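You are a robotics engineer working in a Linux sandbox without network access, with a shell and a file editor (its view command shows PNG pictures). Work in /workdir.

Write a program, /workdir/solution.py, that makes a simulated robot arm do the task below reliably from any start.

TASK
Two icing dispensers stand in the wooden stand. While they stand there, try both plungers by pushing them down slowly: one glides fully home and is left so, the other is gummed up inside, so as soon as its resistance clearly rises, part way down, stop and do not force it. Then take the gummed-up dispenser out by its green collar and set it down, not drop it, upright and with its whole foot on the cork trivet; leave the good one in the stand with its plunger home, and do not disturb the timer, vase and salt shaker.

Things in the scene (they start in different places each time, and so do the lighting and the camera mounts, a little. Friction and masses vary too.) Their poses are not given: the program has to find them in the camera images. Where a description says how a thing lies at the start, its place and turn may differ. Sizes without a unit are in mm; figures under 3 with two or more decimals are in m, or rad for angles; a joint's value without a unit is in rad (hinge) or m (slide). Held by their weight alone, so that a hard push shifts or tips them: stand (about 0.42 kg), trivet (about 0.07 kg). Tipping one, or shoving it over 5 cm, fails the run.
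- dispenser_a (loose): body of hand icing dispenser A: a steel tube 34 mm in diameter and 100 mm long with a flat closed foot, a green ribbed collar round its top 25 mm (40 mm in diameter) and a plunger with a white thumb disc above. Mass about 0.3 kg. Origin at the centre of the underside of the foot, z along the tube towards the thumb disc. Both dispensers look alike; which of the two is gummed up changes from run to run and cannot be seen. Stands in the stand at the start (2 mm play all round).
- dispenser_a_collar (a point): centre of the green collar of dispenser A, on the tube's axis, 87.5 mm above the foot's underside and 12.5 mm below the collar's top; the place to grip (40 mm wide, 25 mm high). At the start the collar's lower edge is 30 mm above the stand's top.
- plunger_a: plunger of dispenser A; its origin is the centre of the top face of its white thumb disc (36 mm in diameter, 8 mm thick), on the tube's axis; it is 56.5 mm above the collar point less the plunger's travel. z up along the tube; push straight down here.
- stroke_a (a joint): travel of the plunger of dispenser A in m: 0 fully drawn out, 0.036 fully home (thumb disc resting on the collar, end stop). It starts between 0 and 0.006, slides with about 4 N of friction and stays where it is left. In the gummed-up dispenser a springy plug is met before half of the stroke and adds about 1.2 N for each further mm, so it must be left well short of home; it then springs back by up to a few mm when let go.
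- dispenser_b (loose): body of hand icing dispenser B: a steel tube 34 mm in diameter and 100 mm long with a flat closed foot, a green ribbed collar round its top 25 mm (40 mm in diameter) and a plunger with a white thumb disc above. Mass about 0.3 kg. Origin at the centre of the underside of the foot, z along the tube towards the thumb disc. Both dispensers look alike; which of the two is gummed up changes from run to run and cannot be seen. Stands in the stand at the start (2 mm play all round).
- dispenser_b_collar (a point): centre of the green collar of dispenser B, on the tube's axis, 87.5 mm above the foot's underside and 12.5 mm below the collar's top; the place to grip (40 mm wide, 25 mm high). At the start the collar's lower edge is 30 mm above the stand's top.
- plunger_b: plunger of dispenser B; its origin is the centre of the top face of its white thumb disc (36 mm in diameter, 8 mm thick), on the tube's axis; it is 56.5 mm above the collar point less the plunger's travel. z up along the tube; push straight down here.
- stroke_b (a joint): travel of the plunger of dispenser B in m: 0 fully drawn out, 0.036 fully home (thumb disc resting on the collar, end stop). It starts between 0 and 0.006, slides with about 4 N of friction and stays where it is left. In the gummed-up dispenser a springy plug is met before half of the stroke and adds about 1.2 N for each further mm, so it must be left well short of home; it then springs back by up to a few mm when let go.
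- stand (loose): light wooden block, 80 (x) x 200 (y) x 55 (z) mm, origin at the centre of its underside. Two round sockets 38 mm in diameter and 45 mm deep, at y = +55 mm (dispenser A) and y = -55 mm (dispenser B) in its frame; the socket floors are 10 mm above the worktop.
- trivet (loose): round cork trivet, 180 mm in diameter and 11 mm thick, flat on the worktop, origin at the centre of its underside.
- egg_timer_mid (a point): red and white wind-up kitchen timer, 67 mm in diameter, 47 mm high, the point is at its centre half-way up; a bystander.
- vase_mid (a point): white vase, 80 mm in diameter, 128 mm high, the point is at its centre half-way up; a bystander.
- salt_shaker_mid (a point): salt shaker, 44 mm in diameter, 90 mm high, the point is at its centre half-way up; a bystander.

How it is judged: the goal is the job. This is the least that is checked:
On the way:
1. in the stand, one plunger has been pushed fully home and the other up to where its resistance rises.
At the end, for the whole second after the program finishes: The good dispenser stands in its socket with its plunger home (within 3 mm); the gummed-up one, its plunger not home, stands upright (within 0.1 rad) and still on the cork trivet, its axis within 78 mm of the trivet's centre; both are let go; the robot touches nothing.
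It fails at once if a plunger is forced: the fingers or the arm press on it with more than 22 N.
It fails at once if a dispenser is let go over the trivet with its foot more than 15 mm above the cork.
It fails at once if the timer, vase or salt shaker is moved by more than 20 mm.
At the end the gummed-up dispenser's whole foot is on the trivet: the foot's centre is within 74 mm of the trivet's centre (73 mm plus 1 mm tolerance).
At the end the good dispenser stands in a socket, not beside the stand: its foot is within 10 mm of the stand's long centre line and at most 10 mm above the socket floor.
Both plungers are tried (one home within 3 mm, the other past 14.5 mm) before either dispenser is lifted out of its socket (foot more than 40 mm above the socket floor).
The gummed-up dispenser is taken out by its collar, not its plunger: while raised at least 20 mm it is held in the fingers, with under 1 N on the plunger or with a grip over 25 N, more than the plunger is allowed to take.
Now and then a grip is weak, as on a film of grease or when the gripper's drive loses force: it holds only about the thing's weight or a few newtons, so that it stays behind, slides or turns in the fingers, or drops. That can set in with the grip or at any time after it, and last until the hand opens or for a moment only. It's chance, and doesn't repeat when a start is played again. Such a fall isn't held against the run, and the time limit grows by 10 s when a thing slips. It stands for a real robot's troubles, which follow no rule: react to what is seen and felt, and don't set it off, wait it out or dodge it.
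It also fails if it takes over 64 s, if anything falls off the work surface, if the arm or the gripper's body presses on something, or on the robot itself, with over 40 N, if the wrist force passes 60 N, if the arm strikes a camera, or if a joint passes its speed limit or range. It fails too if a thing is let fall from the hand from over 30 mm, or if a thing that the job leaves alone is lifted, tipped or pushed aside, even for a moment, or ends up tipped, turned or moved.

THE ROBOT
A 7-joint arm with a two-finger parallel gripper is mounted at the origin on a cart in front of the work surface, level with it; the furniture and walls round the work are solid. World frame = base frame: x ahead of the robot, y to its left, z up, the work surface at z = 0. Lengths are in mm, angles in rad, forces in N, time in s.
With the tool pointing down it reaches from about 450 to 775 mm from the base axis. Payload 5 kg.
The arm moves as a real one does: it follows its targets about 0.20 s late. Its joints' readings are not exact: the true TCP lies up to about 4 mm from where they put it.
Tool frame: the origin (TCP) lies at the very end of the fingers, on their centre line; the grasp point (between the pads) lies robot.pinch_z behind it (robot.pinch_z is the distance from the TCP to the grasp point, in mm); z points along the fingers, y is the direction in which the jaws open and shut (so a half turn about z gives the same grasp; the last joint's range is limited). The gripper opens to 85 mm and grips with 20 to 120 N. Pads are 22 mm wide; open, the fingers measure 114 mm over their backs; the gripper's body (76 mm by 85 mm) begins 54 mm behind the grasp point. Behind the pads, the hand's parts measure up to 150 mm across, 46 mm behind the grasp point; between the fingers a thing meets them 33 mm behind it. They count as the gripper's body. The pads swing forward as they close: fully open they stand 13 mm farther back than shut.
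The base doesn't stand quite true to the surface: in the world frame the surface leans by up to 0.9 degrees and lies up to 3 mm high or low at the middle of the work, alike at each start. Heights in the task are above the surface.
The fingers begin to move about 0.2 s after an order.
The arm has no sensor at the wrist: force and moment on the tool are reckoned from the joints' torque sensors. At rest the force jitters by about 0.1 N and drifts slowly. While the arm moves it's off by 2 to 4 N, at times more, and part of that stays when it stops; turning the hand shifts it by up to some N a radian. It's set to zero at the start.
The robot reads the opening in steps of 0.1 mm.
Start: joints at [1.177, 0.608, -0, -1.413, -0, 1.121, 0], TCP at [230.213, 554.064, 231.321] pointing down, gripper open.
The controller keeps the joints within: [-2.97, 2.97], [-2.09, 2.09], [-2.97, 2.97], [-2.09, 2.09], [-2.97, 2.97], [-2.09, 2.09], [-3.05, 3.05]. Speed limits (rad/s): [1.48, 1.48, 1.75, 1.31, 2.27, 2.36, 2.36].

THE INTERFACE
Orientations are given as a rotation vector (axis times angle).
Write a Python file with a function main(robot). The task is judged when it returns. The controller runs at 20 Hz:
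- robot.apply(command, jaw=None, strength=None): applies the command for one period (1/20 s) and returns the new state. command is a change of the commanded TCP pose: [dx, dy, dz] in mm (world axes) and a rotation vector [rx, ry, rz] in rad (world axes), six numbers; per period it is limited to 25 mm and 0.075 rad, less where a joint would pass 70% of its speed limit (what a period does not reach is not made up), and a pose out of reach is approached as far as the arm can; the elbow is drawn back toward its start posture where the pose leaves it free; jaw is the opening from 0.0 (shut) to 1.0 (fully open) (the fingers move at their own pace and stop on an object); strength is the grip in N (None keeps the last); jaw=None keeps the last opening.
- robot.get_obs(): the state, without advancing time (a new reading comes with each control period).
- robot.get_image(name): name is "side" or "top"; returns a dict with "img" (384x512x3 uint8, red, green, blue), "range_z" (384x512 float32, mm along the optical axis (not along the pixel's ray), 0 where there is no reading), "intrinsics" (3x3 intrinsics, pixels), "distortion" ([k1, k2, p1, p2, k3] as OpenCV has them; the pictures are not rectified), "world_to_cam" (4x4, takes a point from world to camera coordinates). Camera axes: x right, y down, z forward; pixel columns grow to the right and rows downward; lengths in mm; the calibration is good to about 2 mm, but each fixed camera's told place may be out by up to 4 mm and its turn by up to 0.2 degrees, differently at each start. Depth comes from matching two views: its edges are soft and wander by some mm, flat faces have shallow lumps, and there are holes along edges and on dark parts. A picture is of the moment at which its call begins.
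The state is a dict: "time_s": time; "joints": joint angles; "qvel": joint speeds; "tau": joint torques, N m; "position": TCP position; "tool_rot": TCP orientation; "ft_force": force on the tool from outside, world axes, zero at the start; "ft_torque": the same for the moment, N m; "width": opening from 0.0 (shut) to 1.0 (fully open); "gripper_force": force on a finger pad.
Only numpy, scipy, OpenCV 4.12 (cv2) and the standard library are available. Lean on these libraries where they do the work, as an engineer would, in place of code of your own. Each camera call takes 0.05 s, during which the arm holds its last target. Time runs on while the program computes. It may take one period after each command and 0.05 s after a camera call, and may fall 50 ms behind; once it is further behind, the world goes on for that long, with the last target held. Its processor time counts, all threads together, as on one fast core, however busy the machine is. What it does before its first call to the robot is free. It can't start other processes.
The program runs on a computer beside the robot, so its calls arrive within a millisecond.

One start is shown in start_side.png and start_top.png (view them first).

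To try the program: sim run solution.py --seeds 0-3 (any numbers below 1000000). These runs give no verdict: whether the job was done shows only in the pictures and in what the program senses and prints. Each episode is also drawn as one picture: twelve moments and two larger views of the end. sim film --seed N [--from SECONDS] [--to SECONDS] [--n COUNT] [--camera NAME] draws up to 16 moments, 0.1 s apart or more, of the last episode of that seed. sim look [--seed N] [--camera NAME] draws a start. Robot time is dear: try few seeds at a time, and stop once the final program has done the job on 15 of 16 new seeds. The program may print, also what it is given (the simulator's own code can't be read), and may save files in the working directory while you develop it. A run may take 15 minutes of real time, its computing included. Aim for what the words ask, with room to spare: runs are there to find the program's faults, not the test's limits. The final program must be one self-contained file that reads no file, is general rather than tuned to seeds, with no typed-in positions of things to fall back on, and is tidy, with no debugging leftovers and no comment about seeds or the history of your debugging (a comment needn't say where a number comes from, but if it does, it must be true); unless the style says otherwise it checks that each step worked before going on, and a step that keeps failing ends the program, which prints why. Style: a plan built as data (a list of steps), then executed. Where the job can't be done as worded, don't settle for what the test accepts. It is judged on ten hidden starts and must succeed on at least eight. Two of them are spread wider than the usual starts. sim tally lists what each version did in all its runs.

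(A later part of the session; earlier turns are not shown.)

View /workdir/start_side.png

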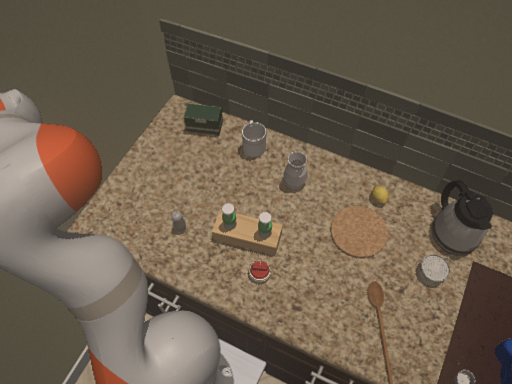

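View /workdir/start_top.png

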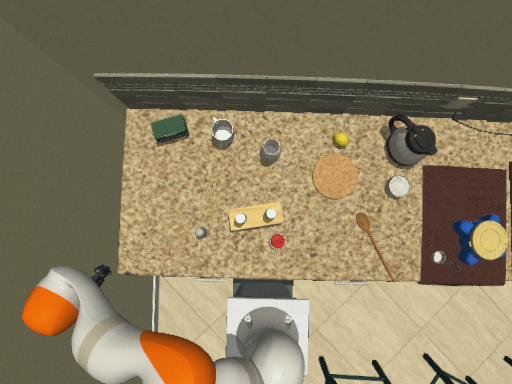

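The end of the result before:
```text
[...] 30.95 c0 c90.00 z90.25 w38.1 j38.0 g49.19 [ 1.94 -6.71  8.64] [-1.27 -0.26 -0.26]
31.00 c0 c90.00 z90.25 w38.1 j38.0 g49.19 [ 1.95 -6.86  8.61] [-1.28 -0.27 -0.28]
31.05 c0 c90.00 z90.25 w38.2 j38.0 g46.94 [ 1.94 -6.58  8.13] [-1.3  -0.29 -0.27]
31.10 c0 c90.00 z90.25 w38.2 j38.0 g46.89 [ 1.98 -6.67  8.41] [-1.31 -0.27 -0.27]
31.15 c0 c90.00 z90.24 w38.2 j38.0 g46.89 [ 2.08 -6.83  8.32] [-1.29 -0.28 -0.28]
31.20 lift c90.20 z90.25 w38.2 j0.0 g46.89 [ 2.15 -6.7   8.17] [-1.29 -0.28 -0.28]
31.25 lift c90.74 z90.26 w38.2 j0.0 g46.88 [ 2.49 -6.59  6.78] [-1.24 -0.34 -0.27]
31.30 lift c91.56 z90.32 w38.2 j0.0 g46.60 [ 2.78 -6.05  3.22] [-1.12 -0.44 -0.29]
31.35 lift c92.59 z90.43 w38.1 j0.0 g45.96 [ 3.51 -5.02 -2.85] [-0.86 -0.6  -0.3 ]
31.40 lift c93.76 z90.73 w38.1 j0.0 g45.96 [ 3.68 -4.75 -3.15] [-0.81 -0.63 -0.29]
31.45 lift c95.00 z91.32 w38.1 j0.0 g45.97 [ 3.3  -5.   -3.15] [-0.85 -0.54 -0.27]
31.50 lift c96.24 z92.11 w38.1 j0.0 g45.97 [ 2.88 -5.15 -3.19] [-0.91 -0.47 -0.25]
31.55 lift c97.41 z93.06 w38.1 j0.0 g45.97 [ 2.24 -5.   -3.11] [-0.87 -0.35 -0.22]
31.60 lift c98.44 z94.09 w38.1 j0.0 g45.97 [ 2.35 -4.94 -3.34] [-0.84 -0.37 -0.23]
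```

```bash
cd /workdir; cat > solution.py <<'E'
"""Try both icing dispensers' plungers, then move the gummed-up one to the trivet.

The cameras find the things; touch does the fine work, because the arm hides the
hand from both cameras while it works. Lengths in mm, forces in N, angles in rad.
"""
from collections import Counter
from dataclasses import dataclass
from typing import Callable, Optional

import cv2
import numpy as np
from scipy import ndimage, sparse
from scipy.sparse.csgraph import dijkstra
from scipy.spatial.transform import Rotation

# The things
DISC_RADIUS = 18.0
COLLAR_WIDTH = 40.0
COLLAR_HEIGHT = 87.5        # centre of the collar above the foot
HOME_LENGTH = 108.0         # foot to top of the thumb disc, plunger home
STROKE = 36.0
START_SLACK = 6.0           # a plunger starts up to this far in
PLUG_STIFFNESS = 1.2
SOCKET_SPACING = 110.0
SOCKET_DEPTH = 45.0
SOCKET_FLOOR = 10.0
TRIVET_RADIUS = 90.0
TRIVET_HEIGHT = 11.0

# The robot
DT = 0.05
JAW_RANGE = 85.0
THROAT = 33.0               # free depth between the fingers behind the grasp point
REACH = (455.0, 770.0)
SHOULDER, UPPER_ARM, FOREARM, WRIST_TO_TCP = 360.0, 420.0, 400.0, 299.0
# The open hand as boxes: distance behind the TCP, half sizes along tool x and y.
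HAND_HULL = [(5, 12, 48), (30, 16, 52), (60, 20, 75), (75, 40, 75), (120, 45, 45),
             (170, 55, 55), (230, 70, 70), (300, 80, 80)]
# Hand and hanging dispenser as discs: radius with margin, height above the foot.
CARRY_HULL = [(42, 0), (70, 75), (95, 135)]

# How the job is done
TRAVEL_HEIGHT = 230.0
CARRY_CLEARANCE = 22.0      # more than the collar can slide before it leaves the pads
CARRY_SPEED = 75.0
PUSH_SPEED, CREEP_SPEED = 8.0, 2.5
CLEAR_RISE = 4.0            # resistance above the gliding force that ends a push
APPROACH_WIDTH = 66.0
GRIP_WIDTH = 37.0           # wider than the thumb disc, so a slip cannot pinch the plunger
GRIP_FORCE = 50.0
FIRM_GRIP = 28.0
LEAN = np.pi / 4            # lean of the hand for picking up a fallen dispenser
MAX_FAILURES = 3

# Height map of the space in front of the robot
CELL = 5.0
MAP_ORIGIN = np.array([380.0, -600.0])
MAP_SHAPE = (112, 230)
MAP_XY = MAP_ORIGIN + CELL * np.moveaxis(np.indices(MAP_SHAPE), 0, -1)

UP = np.array([0.0, 0.0, 1.0])


class StepFailed(Exception):
    """A step did not have the effect it should have; the message says why."""


def check(condition, why):
    if not condition:
        raise StepFailed(why)


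def norm(vectors):
    return np.linalg.norm(vectors, axis=-1)


def heading(angle):
    return np.array([np.cos(angle), np.sin(angle), 0.0])


# ---------------------------------------------------------------- seeing

def cell_of(xy):
    cells = np.rint((np.asarray(xy)[..., :2] - MAP_ORIGIN) / CELL).astype(int)
    return tuple(np.moveaxis(np.clip(cells, 0, np.array(MAP_SHAPE) - 1), -1, 0))


def round_kernel(radius):
    size = 2 * int(round(radius / CELL)) + 1
    return cv2.getStructuringElement(cv2.MORPH_ELLIPSE, (size, size))


class View:
    """One camera's coloured points over the map, as x, y and height above the worktop."""

    def __init__(self, robot, name, frames=3):
        shots = [robot.get_image(name) for _ in range(frames)]
        shot = shots[0]
        ranges = np.array([s["range_z"] for s in shots])
        depth = ranges.sum(0) / np.maximum((ranges > 0).sum(0), 1)
        rows, cols = np.nonzero(depth)
        rays = cv2.undistortPoints(np.c_[cols, rows].astype(np.float32)[:, None],
                                   shot["intrinsics"], shot["distortion"])[:, 0]
        to_world = np.linalg.inv(shot["world_to_cam"])
        self.eye = to_world[:3, 3]
        rays = np.c_[rays, np.ones(len(rays))] @ to_world[:3, :3].T
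        points = self.eye + rays * depth[rows, cols, None]
        keep = ((points[:, :2] > MAP_XY[0, 0]) & (points[:, :2] < MAP_XY[-1, -1])).all(1)
        keep &= points[:, 2] > -25
        points, pixels = points[keep], (rows[keep], cols[keep])

        design = np.c_[points[:, :2], np.ones(len(points))]
        self.plane = np.zeros(3)
        for tolerance in (15, 8, 5, 4):
            flat = np.abs(points[:, 2] - design @ self.plane) < tolerance
            check(flat.sum() > 2000, f"the {name} camera does not see the worktop")
            self.plane = np.linalg.lstsq(design[flat], points[flat, 2], rcond=None)[0]
        self.xy = points[:, :2]
        self.height = points[:, 2] - design @ self.plane
        self.rgb = shot["img"][pixels].astype(float)
        hue, saturation, value = cv2.cvtColor(shot["img"], cv2.COLOR_RGB2HSV)[pixels].T
        self.green = (hue > 48) & (hue < 88) & (saturation > 85) & (value > 30) & (self.height > 15)
        self.white = (saturation < 75) & (value > 90)

    def height_map(self):
        heights = np.zeros(MAP_SHAPE, np.float32)
        np.maximum.at(heights, cell_of(self.xy), self.height)
        return cv2.medianBlur(heights, 3)

    def thumb_disc(self, collar):
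        """Centre of the top face of the level thumb disc above a collar, or None."""
        near = np.flatnonzero(norm(self.xy - collar[:2]) < 45)
        xy, height, rgb = self.xy[near], self.height[near], self.rgb[near]
        face = self.white[near] & (height > collar[2] + 8) & (height < collar[2] + 70)
        face &= norm(xy - collar[:2]) < 35
        if face.sum() < 25:
            return None
        face &= height > np.percentile(height[face], 80) - 6
        centre = np.median(xy[face], axis=0)
        core = norm(xy - centre) < 0.6 * DISC_RADIUS
        core &= face
        if core.sum() < 8:
            return None
        level = np.median(height[core])
        # Depth is soft at the rim, so the outline comes from colour, cast onto the face's level.
        eye_height = self.eye[2] - self.plane @ [*centre, 1]
        cast = self.eye[:2] + (xy - self.eye[:2]) * ((eye_height - level) / (eye_height - height))[:, None]
        alike = norm(rgb - np.median(rgb[core], axis=0)) < 40
        alike &= (norm(cast - centre) < DISC_RADIUS + 5) & (height > level - 40)
        return np.r_[cast[alike].mean(0), level] if alike.sum() >= 35 else None


@dataclass
class Dispenser:
    """A standing one is placed by the top of its thumb disc, a lying one by its collar."""
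    point: np.ndarray
    axis: np.ndarray

    @property
    def standing(self):
        return self.axis[2] > 0.5


class Scene:
    """What both cameras see; points are x, y and height above the worktop."""

    def __init__(self, robot):
        self.top = View(robot, "top")
        self.views = [self.top, View(robot, "side")]
        self.plane = np.mean([view.plane for view in self.views], axis=0)
        self.heights = self.top.height_map()

    def collars(self):
        """Rough centres of the green patches that are of a collar's size."""
        points = np.vstack([np.c_[v.xy, v.height][v.green] for v in self.views])
        marks = np.zeros(MAP_SHAPE, np.uint8)
        marks[cell_of(points)] = 1
        labels = ndimage.label(cv2.dilate(marks, round_kernel(CELL)))[0][cell_of(points)]
        patches = [points[labels == label] for label in np.unique(labels)]
        return [np.median(p, axis=0) for p in patches
                if len(p) >= 25 and norm(p[:, :2].std(0)) < 25]

    def dispensers(self):
        found = []
        for collar in self.collars():
            discs = [d for d in (view.thumb_disc(collar) for view in self.views) if d is not None]
            one = Dispenser(np.mean(discs, axis=0), UP) if discs else self.lying_dispenser(collar)
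            if one is not None:
                found.append(one)
        return found

    def lying_dispenser(self, collar):
        """The dispenser whose tube lies level beside this collar, or None."""
        view = self.top
        green = view.green & (norm(view.xy - collar[:2]) < 35)
        if green.sum() < 25:
            return None
        centre, crest = view.xy[green].mean(0), np.percentile(view.height[green], 80)
        offsets = view.xy[np.abs(view.height - crest + 7) < 10] - centre
        offsets = offsets[(norm(offsets) > 20) & (norm(offsets) < COLLAR_HEIGHT)]

        def tube(direction):
            along = offsets @ direction[:2]
            return offsets[(along > 0) & (norm(offsets - np.outer(along, direction[:2])) < 18)]

        points = max((tube(heading(a)) for a in np.linspace(0, 2 * np.pi, 72)), key=len)
        if len(points) < 70:
            return None
        foot_way = points.mean(0)
        return Dispenser(np.r_[centre, crest - COLLAR_WIDTH / 2], -np.r_[foot_way, 0] / norm(foot_way))

    def trivet(self):
        """Centre of the round slab of the trivet's size and thickness."""
        slab = (np.abs(self.heights - TRIVET_HEIGHT - 1) < 5).astype(np.float32)
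        inner = round_kernel(TRIVET_RADIUS - 5).astype(np.float32)
        outer = round_kernel(TRIVET_RADIUS + 25).astype(np.float32)
        filled, around = (cv2.filter2D(slab, -1, k, borderType=cv2.BORDER_CONSTANT) for k in (inner, outer))
        score = filled / inner.sum() - (around - filled) / (outer.sum() - inner.sum())
        check(score.max() > 0.5, "the trivet is not to be seen")
        return MAP_XY[np.unravel_index(score.argmax(), MAP_SHAPE)]


# ---------------------------------------------------------------- planning

def tool_rotation(pointing, jaw_axis):
    return Rotation.from_matrix(np.column_stack([np.cross(jaw_axis, pointing), jaw_axis, pointing]))


def pointing_down(jaw_axis, position):
    """Of the two equal grasps, the one that keeps the last joint nearer mid-range."""
    sign = 1 if np.cross(jaw_axis, -UP)[:2] @ position[:2] > 0 else -1
    return tool_rotation(-UP, sign * jaw_axis)


def wrist_joints(position, rotation):
    """The last three joints with the elbow up, or None if the pose is too near a limit."""
    wrist = position - rotation.apply(UP) * WRIST_TO_TCP - SHOULDER * UP
    span = norm(wrist)
    if not 430 < span < 805:
        return None
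    bend = np.arccos((span ** 2 + FOREARM ** 2 - UPPER_ARM ** 2) / (2 * span * FOREARM))
    forearm = Rotation.from_euler("ZY", [np.arctan2(wrist[1], wrist[0]), np.arccos(wrist[2] / span) + bend])
    joints = (forearm.inv() * rotation * Rotation.from_rotvec(np.pi * UP)).as_euler("ZYZ")
    return joints if abs(joints[0]) < 2.0 and 0.35 < joints[1] < 2.05 and abs(joints[2]) < 2.9 else None


def can_sweep(start, end):
    """Whether the wrist can follow a straight move between two poses without unwinding."""
    turn = (end[1] * start[1].inv()).as_rotvec()
    joints = [wrist_joints(start[0] + s * (end[0] - start[0]), Rotation.from_rotvec(s * turn) * start[1])
              for s in np.linspace(0, 1, 9)]
    return all(j is not None for j in joints) and np.abs(np.diff(joints, axis=0)).max() < 1.0


def hand_clearance(heights, position, rotation):
    """Least height of the open hand over the map, up to the 25 mm that count as ample."""
    grid = np.linspace(-1, 1, 7)
    hull = np.array([(u * x, v * y, -back) for back, x, y in HAND_HULL for u in grid for v in grid])
    points = position + rotation.apply(hull)
    return min(25.0, (points[:, 2] - heights[cell_of(points)]).min())


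def low_route(heights, start, goal):
    """Points (x, y, height of the foot) of a way that keeps low and skirts tall things."""
    floor = np.max([cv2.dilate(heights, round_kernel(r)) - above for r, above in CARRY_HULL], axis=0)
    radius = norm(MAP_XY)
    cost = (1 + floor / 10 + 50 * ((radius < REACH[0]) | (radius > REACH[1]))).ravel()
    index = np.arange(floor.size).reshape(MAP_SHAPE)
    links = [(index[:-1], index[1:], 1), (index[:, :-1], index[:, 1:], 1),
             (index[:-1, :-1], index[1:, 1:], 2 ** 0.5), (index[:-1, 1:], index[1:, :-1], 2 ** 0.5)]
    graph = sum(sparse.csr_matrix(((cost[a] + cost[b]).ravel() * length, (a.ravel(), b.ravel())),
                                  shape=(floor.size,) * 2) for a, b, length in links)
    toward_goal = dijkstra(graph, directed=False, indices=index[cell_of(goal)], return_predecessors=True)[1]
    cells = [index[cell_of(start)]]
    while toward_goal[cells[-1]] >= 0:
        cells.append(toward_goal[cells[-1]])
    xy = ndimage.gaussian_filter1d(MAP_XY.reshape(-1, 2)[cells], 2, axis=0, mode="nearest")
    xy = np.vstack([start[:2], xy[1:-1], goal[:2]])
    along = np.r_[0, np.cumsum(norm(np.diff(xy, axis=0)))]
    ramped = (floor[cell_of(xy)] - 2 * np.abs(along[:, None] - along)).max(1)
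    return np.c_[xy, ramped + CARRY_CLEARANCE]


# ---------------------------------------------------------------- moving

class Arm:
    """Keeps the commanded pose, which the real one follows a little late."""

    def __init__(self, robot):
        self.robot = robot
        self.state = robot.get_obs()
        self.adopt_real_pose()

    position = property(lambda self: self.state["position"])
    force = property(lambda self: self.state["ft_force"])
    pad_force = property(lambda self: self.state["gripper_force"])
    width = property(lambda self: self.state["width"] * JAW_RANGE)

    def adopt_real_pose(self):
        self.target = self.position.copy()
        self.rotation = Rotation.from_rotvec(self.state["tool_rot"])

    def tick(self, shift=(0, 0, 0), turn=(0, 0, 0), width=None):
        jaw = None if width is None else width / JAW_RANGE
        self.state = self.robot.apply(np.r_[shift, turn], jaw=jaw, strength=GRIP_FORCE)
        self.target = self.target + shift
        self.rotation = Rotation.from_rotvec(turn) * self.rotation

    def wait(self, seconds, width=None):
        """Hold still; returns the mean force."""
        forces = []
        for _ in range(round(seconds / DT)):
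            self.tick(width=width)
            forces.append(self.force)
        return np.mean(forces, axis=0)

    def halt(self):
        """Take back what the arm has not yet done."""
        self.tick(self.position - self.target)

    def follow(self, points, speed, rotation=None, watch=None):
        """Pass along the points with soft ends; halts if watch raises StepFailed."""
        path = np.vstack([self.target, points])
        along = np.r_[0, np.cumsum(norm(np.diff(path, axis=0)))]
        turn = np.zeros(3) if rotation is None else (rotation * self.rotation.inv()).as_rotvec()
        ticks = int(max(along[-1] / speed, norm(turn) / 0.8) / DT) + 1
        pace = np.convolve(np.ones(ticks), np.hanning(5 + int(speed / 50))[1:-1])
        pace /= pace.sum()
        for share, done in zip(pace, np.cumsum(pace)):
            goal = np.array([np.interp(done * along[-1], along, column) for column in path.T])
            self.tick(goal - self.target, turn * share)
            self.guard(watch)

    def guard(self, watch):
        try:
            if watch:
                watch()
        except StepFailed:
            self.halt()
            raise

    def move(self, position, rotation=None, speed=300.0, watch=None):
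        """Go straight to a pose and make sure of having got there."""
        rotation = self.rotation if rotation is None else rotation
        for _ in range(3):
            self.follow([position], speed, rotation, watch)
            for _ in range(16):
                self.tick()
                self.guard(watch)
                twist = (Rotation.from_rotvec(self.state["tool_rot"]) * rotation.inv()).magnitude()
                if norm(self.position - position) < 1.5 and twist < 0.015:
                    return
            self.adopt_real_pose()
        raise StepFailed(f"the arm does not get to {np.round(position)}")

    def bump_watch(self, limit):
        """A watch that fails when the force departs from its present value."""
        rest = self.force.copy()
        return lambda: check(norm(self.force - rest) < limit, "the hand ran into something")


# ---------------------------------------------------------------- the steps

@dataclass
class Trial:
    """The outcome of pushing one plunger."""
    home: bool
    rest_z: float           # where the top of its disc is left, by the arm's reading


class Job:
    def __init__(self, robot):
        self.robot = robot
        self.arm = Arm(robot)
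        self.park = (self.arm.target, self.arm.rotation)
        self.trials = {}
        self.z_offset = 0.0     # arm's reading less the cameras', found by touch

    def to_arm(self, point):
        """From x, y and height above the worktop to the arm's coordinates."""
        return point + UP * (self.plane @ [*point[:2], 1] + self.z_offset)

    def from_arm(self, position):
        return 2 * position - self.to_arm(position)

    def hold_watch(self):
        check(self.arm.pad_force > FIRM_GRIP, f"the grip gave way ({self.arm.pad_force:.0f} N on the pads)")

    def foot(self):
        """Where the held dispenser's foot is, if it has not slid."""
        return self.from_arm(self.arm.target + self.arm.rotation.apply(self.foot_in_tool))

    def survey(self):
        scene = Scene(self.robot)
        drawn_out = SOCKET_FLOOR + HOME_LENGTH + STROKE
        self.pair = [d for d in scene.dispensers() if d.standing and abs(d.point[2] - drawn_out) < 15]
        check(len(self.pair) == 2, f"{len(self.pair)} dispensers seen in the stand")
        self.pair.sort(key=lambda d: norm(d.point[:2] - self.arm.position[:2]))
        between = np.r_[(self.pair[1].point - self.pair[0].point)[:2], 0]
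        check(abs(norm(between) - SOCKET_SPACING) < 15, "the dispensers are not a socket's spacing apart")
        self.stand_axis = between / norm(between)
        self.plane, self.heights, self.trivet = scene.plane, scene.heights, scene.trivet()
        radius = norm(self.trivet)
        inward = np.clip(np.clip(radius, REACH[0] + 15, REACH[1] - 15) - radius, -45, 45)
        self.spot = np.r_[self.trivet * (1 + inward / radius), TRIVET_HEIGHT]

    def try_plunger(self, which):
        """Push slowly with the shut fingertips until the resistance rises."""
        arm = self.arm
        disc = self.to_arm(self.pair[which].point)
        arm.tick(width=0)
        arm.follow([disc + 35 * UP], 350.0, pointing_down(self.stand_axis, disc))
        arm.move(disc + 14 * UP, speed=100.0)
        check(arm.width < 2, "the fingers did not shut")
        try:
            self.trials[which] = self.push(disc[2])
        finally:
            arm.halt()
            arm.follow([disc + 30 * UP], 150.0)

    def push(self, disc_z):
        # The two pads share the load. Their reading is steady in motion, unlike
        # the wrist's, which only serves as a second guard.
        arm = self.arm
        wrist_rest = arm.force[2]

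        def descend(speed):
            arm.tick(-speed * DT * UP)
            return max(2 * arm.pad_force, arm.force[2] - wrist_rest - 4)

        while descend(1.5 * PUSH_SPEED) < 1.5:
            check(arm.position[2] > disc_z - 14, "the fingertips did not meet the thumb disc")
        touch_z = arm.position[2]
        gliding = []
        while True:
            near_home = touch_z - arm.target[2] > STROKE - START_SLACK - 2
            resistance = descend(CREEP_SPEED if near_home else PUSH_SPEED)
            travel = touch_z - arm.position[2]
            check(travel < STROKE + 3, "the plunger has no end stop; the fingers may have slid off")
            if len(gliding) < 5:
                check(resistance < 10, "the plunger does not move")
                gliding.append(resistance)
            elif resistance > np.median(gliding) + (CLEAR_RISE / 2 if near_home else CLEAR_RISE):
                break
        home = travel > STROKE - START_SLACK - 2
        print(f"  {'end stop' if home else 'plug'} after {travel:.1f} mm, "
              f"{resistance:.1f} N against {np.median(gliding):.1f} N gliding")
        spring_back = 0 if home else max(0, resistance - 2 * np.median(gliding)) / PLUG_STIFFNESS
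        return Trial(home, arm.position[2] + spring_back)

    def choose(self):
        check(self.trials[0].home != self.trials[1].home, "both plungers feel alike")
        good = 0 if self.trials[0].home else 1
        self.good = self.pair[good].point
        home_height = SOCKET_FLOOR + HOME_LENGTH
        self.z_offset += self.trials[good].rest_z - self.to_arm(np.r_[self.good[:2], home_height])[2]
        top = self.from_arm(np.r_[self.pair[1 - good].point[:2], self.trials[1 - good].rest_z])
        self.length = top[2] - SOCKET_FLOOR
        self.gummed = Dispenser(top, UP)

    def grasp_standing(self):
        """Straight down over the plunger, as deep as the hand's throat allows."""
        top = self.gummed.point
        own = norm(MAP_XY - top[:2]) < 40
        foot = top - self.length * UP
        self.heights[own] = np.minimum(self.heights[own], foot[2] + SOCKET_DEPTH)
        position = top + (4 - THROAT - self.robot.pinch_z) * UP
        turns = [pointing_down(Rotation.from_rotvec(a * UP).apply(self.stand_axis), position)
                 for a in np.radians([0, 30, -30, 60, -60, 90])]
        padded = cv2.dilate(self.heights, round_kernel(10))
        rotation = max(turns, key=lambda r: hand_clearance(padded, position, r))
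        check(hand_clearance(padded, position, rotation) > 0, "there is no room for the hand")
        self.placing = None
        return position, rotation, foot

    def grasp_lying(self):
        """Lean in from the plunger's end, so that a quarter turn leaves the hand above it."""
        collar, axis = self.gummed.point, self.gummed.axis
        along = np.clip((MAP_XY - collar[:2]) @ axis[:2], -COLLAR_HEIGHT, self.length - COLLAR_HEIGHT)
        own = norm(MAP_XY - collar[:2] - along[..., None] * axis[:2]) < 28
        self.heights[own] = np.minimum(self.heights[own], collar[2] - COLLAR_WIDTH / 2)
        padded = cv2.dilate(self.heights, round_kernel(5))
        foot = collar - COLLAR_HEIGHT * axis
        across = np.cross(axis, UP)
        raise_up = Rotation.from_rotvec(np.pi / 2 * across)
        options = []
        for lean in LEAN + np.radians([0, -15, -30]):
            pointing = -np.sin(lean) * axis - np.cos(lean) * UP
            position = collar + 6 * axis + (self.robot.pinch_z - 7) * pointing
            aloft = np.r_[position[:2], TRAVEL_HEIGHT]
            for rotation in (tool_rotation(pointing, across), tool_rotation(pointing, -across)):
                if not (can_sweep(self.park, (aloft, rotation)) and can_sweep((aloft, rotation), (position, rotation))):
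                    continue
                room = hand_clearance(padded, position + 10 * UP, rotation)
                for yaw in np.radians([0, 30, -30, 60, -60, 90, -90, 120, -120]):
                    turn = Rotation.from_rotvec(yaw * UP) * raise_up
                    place, placing = self.spot + turn.apply(position - foot), turn * rotation
                    if (wrist_joints(place, placing) is not None
                            and can_sweep((aloft, rotation), (np.r_[place[:2], TRAVEL_HEIGHT], placing))):
                        least = min(room, hand_clearance(padded, place, placing), 10)
                        options.append((least - abs(yaw) - 4 * (LEAN - lean), least, position, rotation, placing))
        check(options, "the fallen dispenser lies where the arm cannot right it")
        _, least, position, rotation, self.placing = max(options, key=lambda option: option[0])
        check(least > 0, "there is no room for the hand beside the fallen dispenser")
        return position, rotation, foot

    def reach(self):
        arm = self.arm
        position, rotation, foot = self.grasp_standing() if self.gummed.standing else self.grasp_lying()
        self.foot_in_tool = rotation.inv().apply(foot - position)
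        position = self.to_arm(position)
        ready = position - 70 * rotation.apply(UP)
        arm.tick(width=APPROACH_WIDTH)
        arm.move(np.r_[ready[:2], max(ready[2], arm.target[2])], rotation)
        check(arm.width > APPROACH_WIDTH - 3, "the fingers did not open")
        watch = arm.bump_watch(9)
        arm.follow([ready], 150.0, watch=watch)
        arm.follow([position - 10 * rotation.apply(UP)], 60.0, watch=watch)
        arm.move(position, speed=20.0, watch=watch)

    def grip(self):
        """Close slowly, centre the hand by the first pad to touch, then grip."""
        arm = self.arm
        jaw_axis = arm.rotation.apply([0, 1, 0])
        order = APPROACH_WIDTH - 6
        arm.wait(0.2, width=order)
        forces = [arm.force]
        while arm.pad_force < 0.1 and order > GRIP_WIDTH:
            forces.append(arm.force)
            order -= 0.75
            arm.tick(width=order)
        off_centre = (arm.width - COLLAR_WIDTH) / 2
        if off_centre > 1.5:
            push = (arm.wait(0.25) - np.mean(forces[-5:], axis=0)) @ jaw_axis
            if abs(push) > 0.2:
                arm.move(arm.target + np.sign(push) * off_centre * jaw_axis, speed=20.0)
                arm.wait(0.1)
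        arm.wait(0.6, width=GRIP_WIDTH)
        check(abs(arm.width - COLLAR_WIDTH) < 2.8, f"the fingers closed to {arm.width:.1f} mm, not on the collar")
        self.hold_watch()

    def carry(self):
        arm = self.arm
        if self.placing is None:
            route = low_route(self.heights, self.foot(), self.spot)
            route = np.array([self.to_arm(p) for p in route]) - arm.rotation.apply(self.foot_in_tool)
            bump = arm.bump_watch(20)

            def watch():
                self.hold_watch()
                bump()

            arm.move(route[0], speed=50.0, watch=watch)
            arm.follow(route, CARRY_SPEED, watch=watch)
            arm.move(route[-1], watch=watch)
        else:
            place = self.to_arm(self.spot) - self.placing.apply(self.foot_in_tool)
            arm.move(np.r_[arm.target[:2], TRAVEL_HEIGHT], speed=150.0, watch=self.hold_watch)
            arm.move(np.r_[place[:2], TRAVEL_HEIGHT], self.placing, 150.0, self.hold_watch)
            arm.move(place + CARRY_CLEARANCE * UP, speed=150.0, watch=self.hold_watch)

    def set_down(self):
        """Lower whatever is in the fingers until something carries it."""
        arm = self.arm
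        arm.wait(0.3)
        support = self.heights[cell_of(self.foot())]
        forces = [arm.force[2]]
        while arm.pad_force > 0.5 and arm.force[2] - np.median(forces[-30:]) < 5:
            gap = self.foot()[2] - support
            check(self.foot()[2] > -10, "nothing was felt under the foot")
            forces.append(arm.force[2])
            speed = 40.0 if gap > CARRY_CLEARANCE + 4 else 4.0 if -6 < gap < 3 else 8.0
            arm.tick(-speed * DT * UP)
        arm.halt()

    def let_go(self):
        arm = self.arm
        arm.wait(0.2)
        arm.wait(0.6, width=APPROACH_WIDTH)
        check(arm.width > APPROACH_WIDTH - 10, "the fingers did not open")
        clear = arm.target - 60 * arm.rotation.apply(UP)
        arm.follow([clear], 120.0)
        arm.follow([np.r_[clear[:2], max(clear[2], TRAVEL_HEIGHT)]], 250.0)
        arm.move(*self.park, speed=400.0)

    def look_again(self):
        scene = Scene(self.robot)
        found = sorted(scene.dispensers(), key=lambda d: norm(d.point[:2] - self.good[:2]))
        check(len(found) == 2, f"{len(found)} dispensers are to be seen")
        good, self.gummed = found
        self.heights = scene.heights
        check(good.standing and abs(good.point[2] - SOCKET_FLOOR - HOME_LENGTH) < 5,
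              "the good dispenser is not in its socket with its plunger home")

    def confirm(self):
        check(self.gummed.standing, "the gummed-up dispenser lies on its side")
        off_centre = norm(self.gummed.point[:2] - self.trivet)
        foot_height = self.gummed.point[2] - self.length
        check(off_centre < 62 and abs(foot_height - TRIVET_HEIGHT) < 6,
              "the gummed-up dispenser does not stand on the trivet")
        print(f"  it stands {off_centre:.0f} mm from the trivet's centre")


# ---------------------------------------------------------------- the plan

@dataclass
class Step:
    name: str
    action: Callable
    args: tuple = ()
    fallback: Optional[str] = None      # where to go on after a failure; by default, try again


PLAN = [
    Step("survey", Job.survey),
    Step("try the first plunger", Job.try_plunger, (0,)),
    Step("try the second plunger", Job.try_plunger, (1,)),
    Step("tell them apart", Job.choose, fallback="try the first plunger"),
    Step("reach for the collar", Job.reach, fallback="let go"),
    Step("grip", Job.grip, fallback="let go"),
    Step("carry to the trivet", Job.carry, fallback="set down"),
    Step("set down", Job.set_down, fallback="let go"),
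    Step("let go", Job.let_go),
    Step("look again", Job.look_again),
    Step("confirm", Job.confirm, fallback="reach for the collar"),
]


def execute(plan, job):
    names = [step.name for step in plan]
    failures = Counter()
    index = 0
    while index < len(plan):
        step = plan[index]
        print(f"{job.arm.state['time_s']:5.1f} s  {step.name}")
        try:
            step.action(job, *step.args)
            index += 1
        except StepFailed as why:
            failures[step.name] += 1
            print(f"  failed: {why}")
            if failures[step.name] >= MAX_FAILURES:
                print(f"Giving up: '{step.name}' keeps failing: {why}")
                return
            index = names.index(step.fallback or step.name)
    print("Done.")


def main(robot):
    execute(PLAN, Job(robot))
E
cat > dev/off.py <<'E'
import sys,pickle,time,numpy as np,cv2
sys.path.insert(0,'/workdir'); import solution as S
np.set_printoptions(precision=1,suppress=True,linewidth=150)
class Fake:
    pinch_z=18.7
    def __init__(s,d): s.d=d; s.i=0
    def get_image(s,n): s.i+=1; v=s.d[n]; return v[s.i%len(v)] if isinstance(v,list) else v
def show(d):
    t=time.process_time(); sc=S.Scene(Fake(d)); ds=sc.dispensers(); tr=sc.trivet(); print('t',time.process_time()-t)
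    for c in sc.collars(): print(' collar',c,[v.thumb_disc(c) for v in sc.views])
    print(ds,tr); return sc,ds,tr
if __name__=='__main__':
  ims=[]
  for fn in sys.argv[1:]:
    sc,ds,tr=show(pickle.load(open(fn,'rb')))
    for d in ds:
        H=sc.heights.copy(); own=S.norm(S.MAP_XY-d.point[:2])<40; H[own]=np.minimum(H[own],55)
        t=time.process_time(); r=S.low_route(H,d.point,np.r_[tr,11]); print('route',time.process_time()-t,r[::6,2])
        im=cv2.applyColorMap(np.clip(H*1.6,0,255).astype(np.uint8),cv2.COLORMAP_TURBO); im[S.cell_of(r)]=255
        ims.append(cv2.resize(im[::-1,::-1],None,fx=3,fy=3,interpolation=0))
  cv2.imwrite('/workdir/dev/v.png',np.vstack([np.hstack(ims[i:i+2]) for i in range(0,len(ims),2)]))
  print(S.wrist_joints(np.array([230.2,554.06,231.3]),S.Rotation.from_rotvec([2.613,1.7439,0])))
E
cd dev; python3 off.py cap0.pkl cap1.pkl
```

View /workdir/dev/v.png

```text
t 0.8216606630000001
 collar [622.7 241.4 105.8] [array([627.5, 253.4, 148.6]), array([632.9, 247.8, 151.9])]
 collar [649.1 134.4 105.7] [array([653.3, 146.6, 149.5]), array([659.5, 139.4, 151.3])]
[Dispenser(point=array([630.2, 250.6, 150.2]), axis=array([0., 0., 1.])), Dispenser(point=array([656.4, 143. , 150.4]), axis=array([0., 0., 1.]))] [ 550. -135.]
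route 0.017455065000000047 [79.6 79.4 77.9 25.8 26.  26.  25.9 25.5 25.7 25.7 33.6 34.  34.3 34.5]
route 0.017216899999999757 [79.2 77.  77.  60.2 25.2 24.1 32.1 33.6 34.3 34.6]
t 0.8089226900000002
 collar [515.2 148.8 106.6] [array([529.9, 154.7, 146.4]), array([523.6, 158. , 147.7])]
 collar [553.7 251.5 105.7] [array([567.6, 259.1, 149.9]), array([562.3, 260.6, 150.7])]
[Dispenser(point=array([526.7, 156.4, 147.1]), axis=array([0., 0., 1.])), Dispenser(point=array([564.9, 259.8, 150.3]), axis=array([0., 0., 1.]))] [ 590. -260.]
route 0.016487130999999877 [79.2 78.  75.6 25.3 24.5 24.2 24.2 23.  23.2 24.8 34.2 37.3 37.3 37.3]
route 0.016368130999999675 [79.1 79.1 77.1 24.9 25.1 25.3 25.3 25.3 24.5 24.2 23.4 22.3 23.6 24.8 36.6 37.3 37.3 36.6]
[-0.   1.1  0. ]
```

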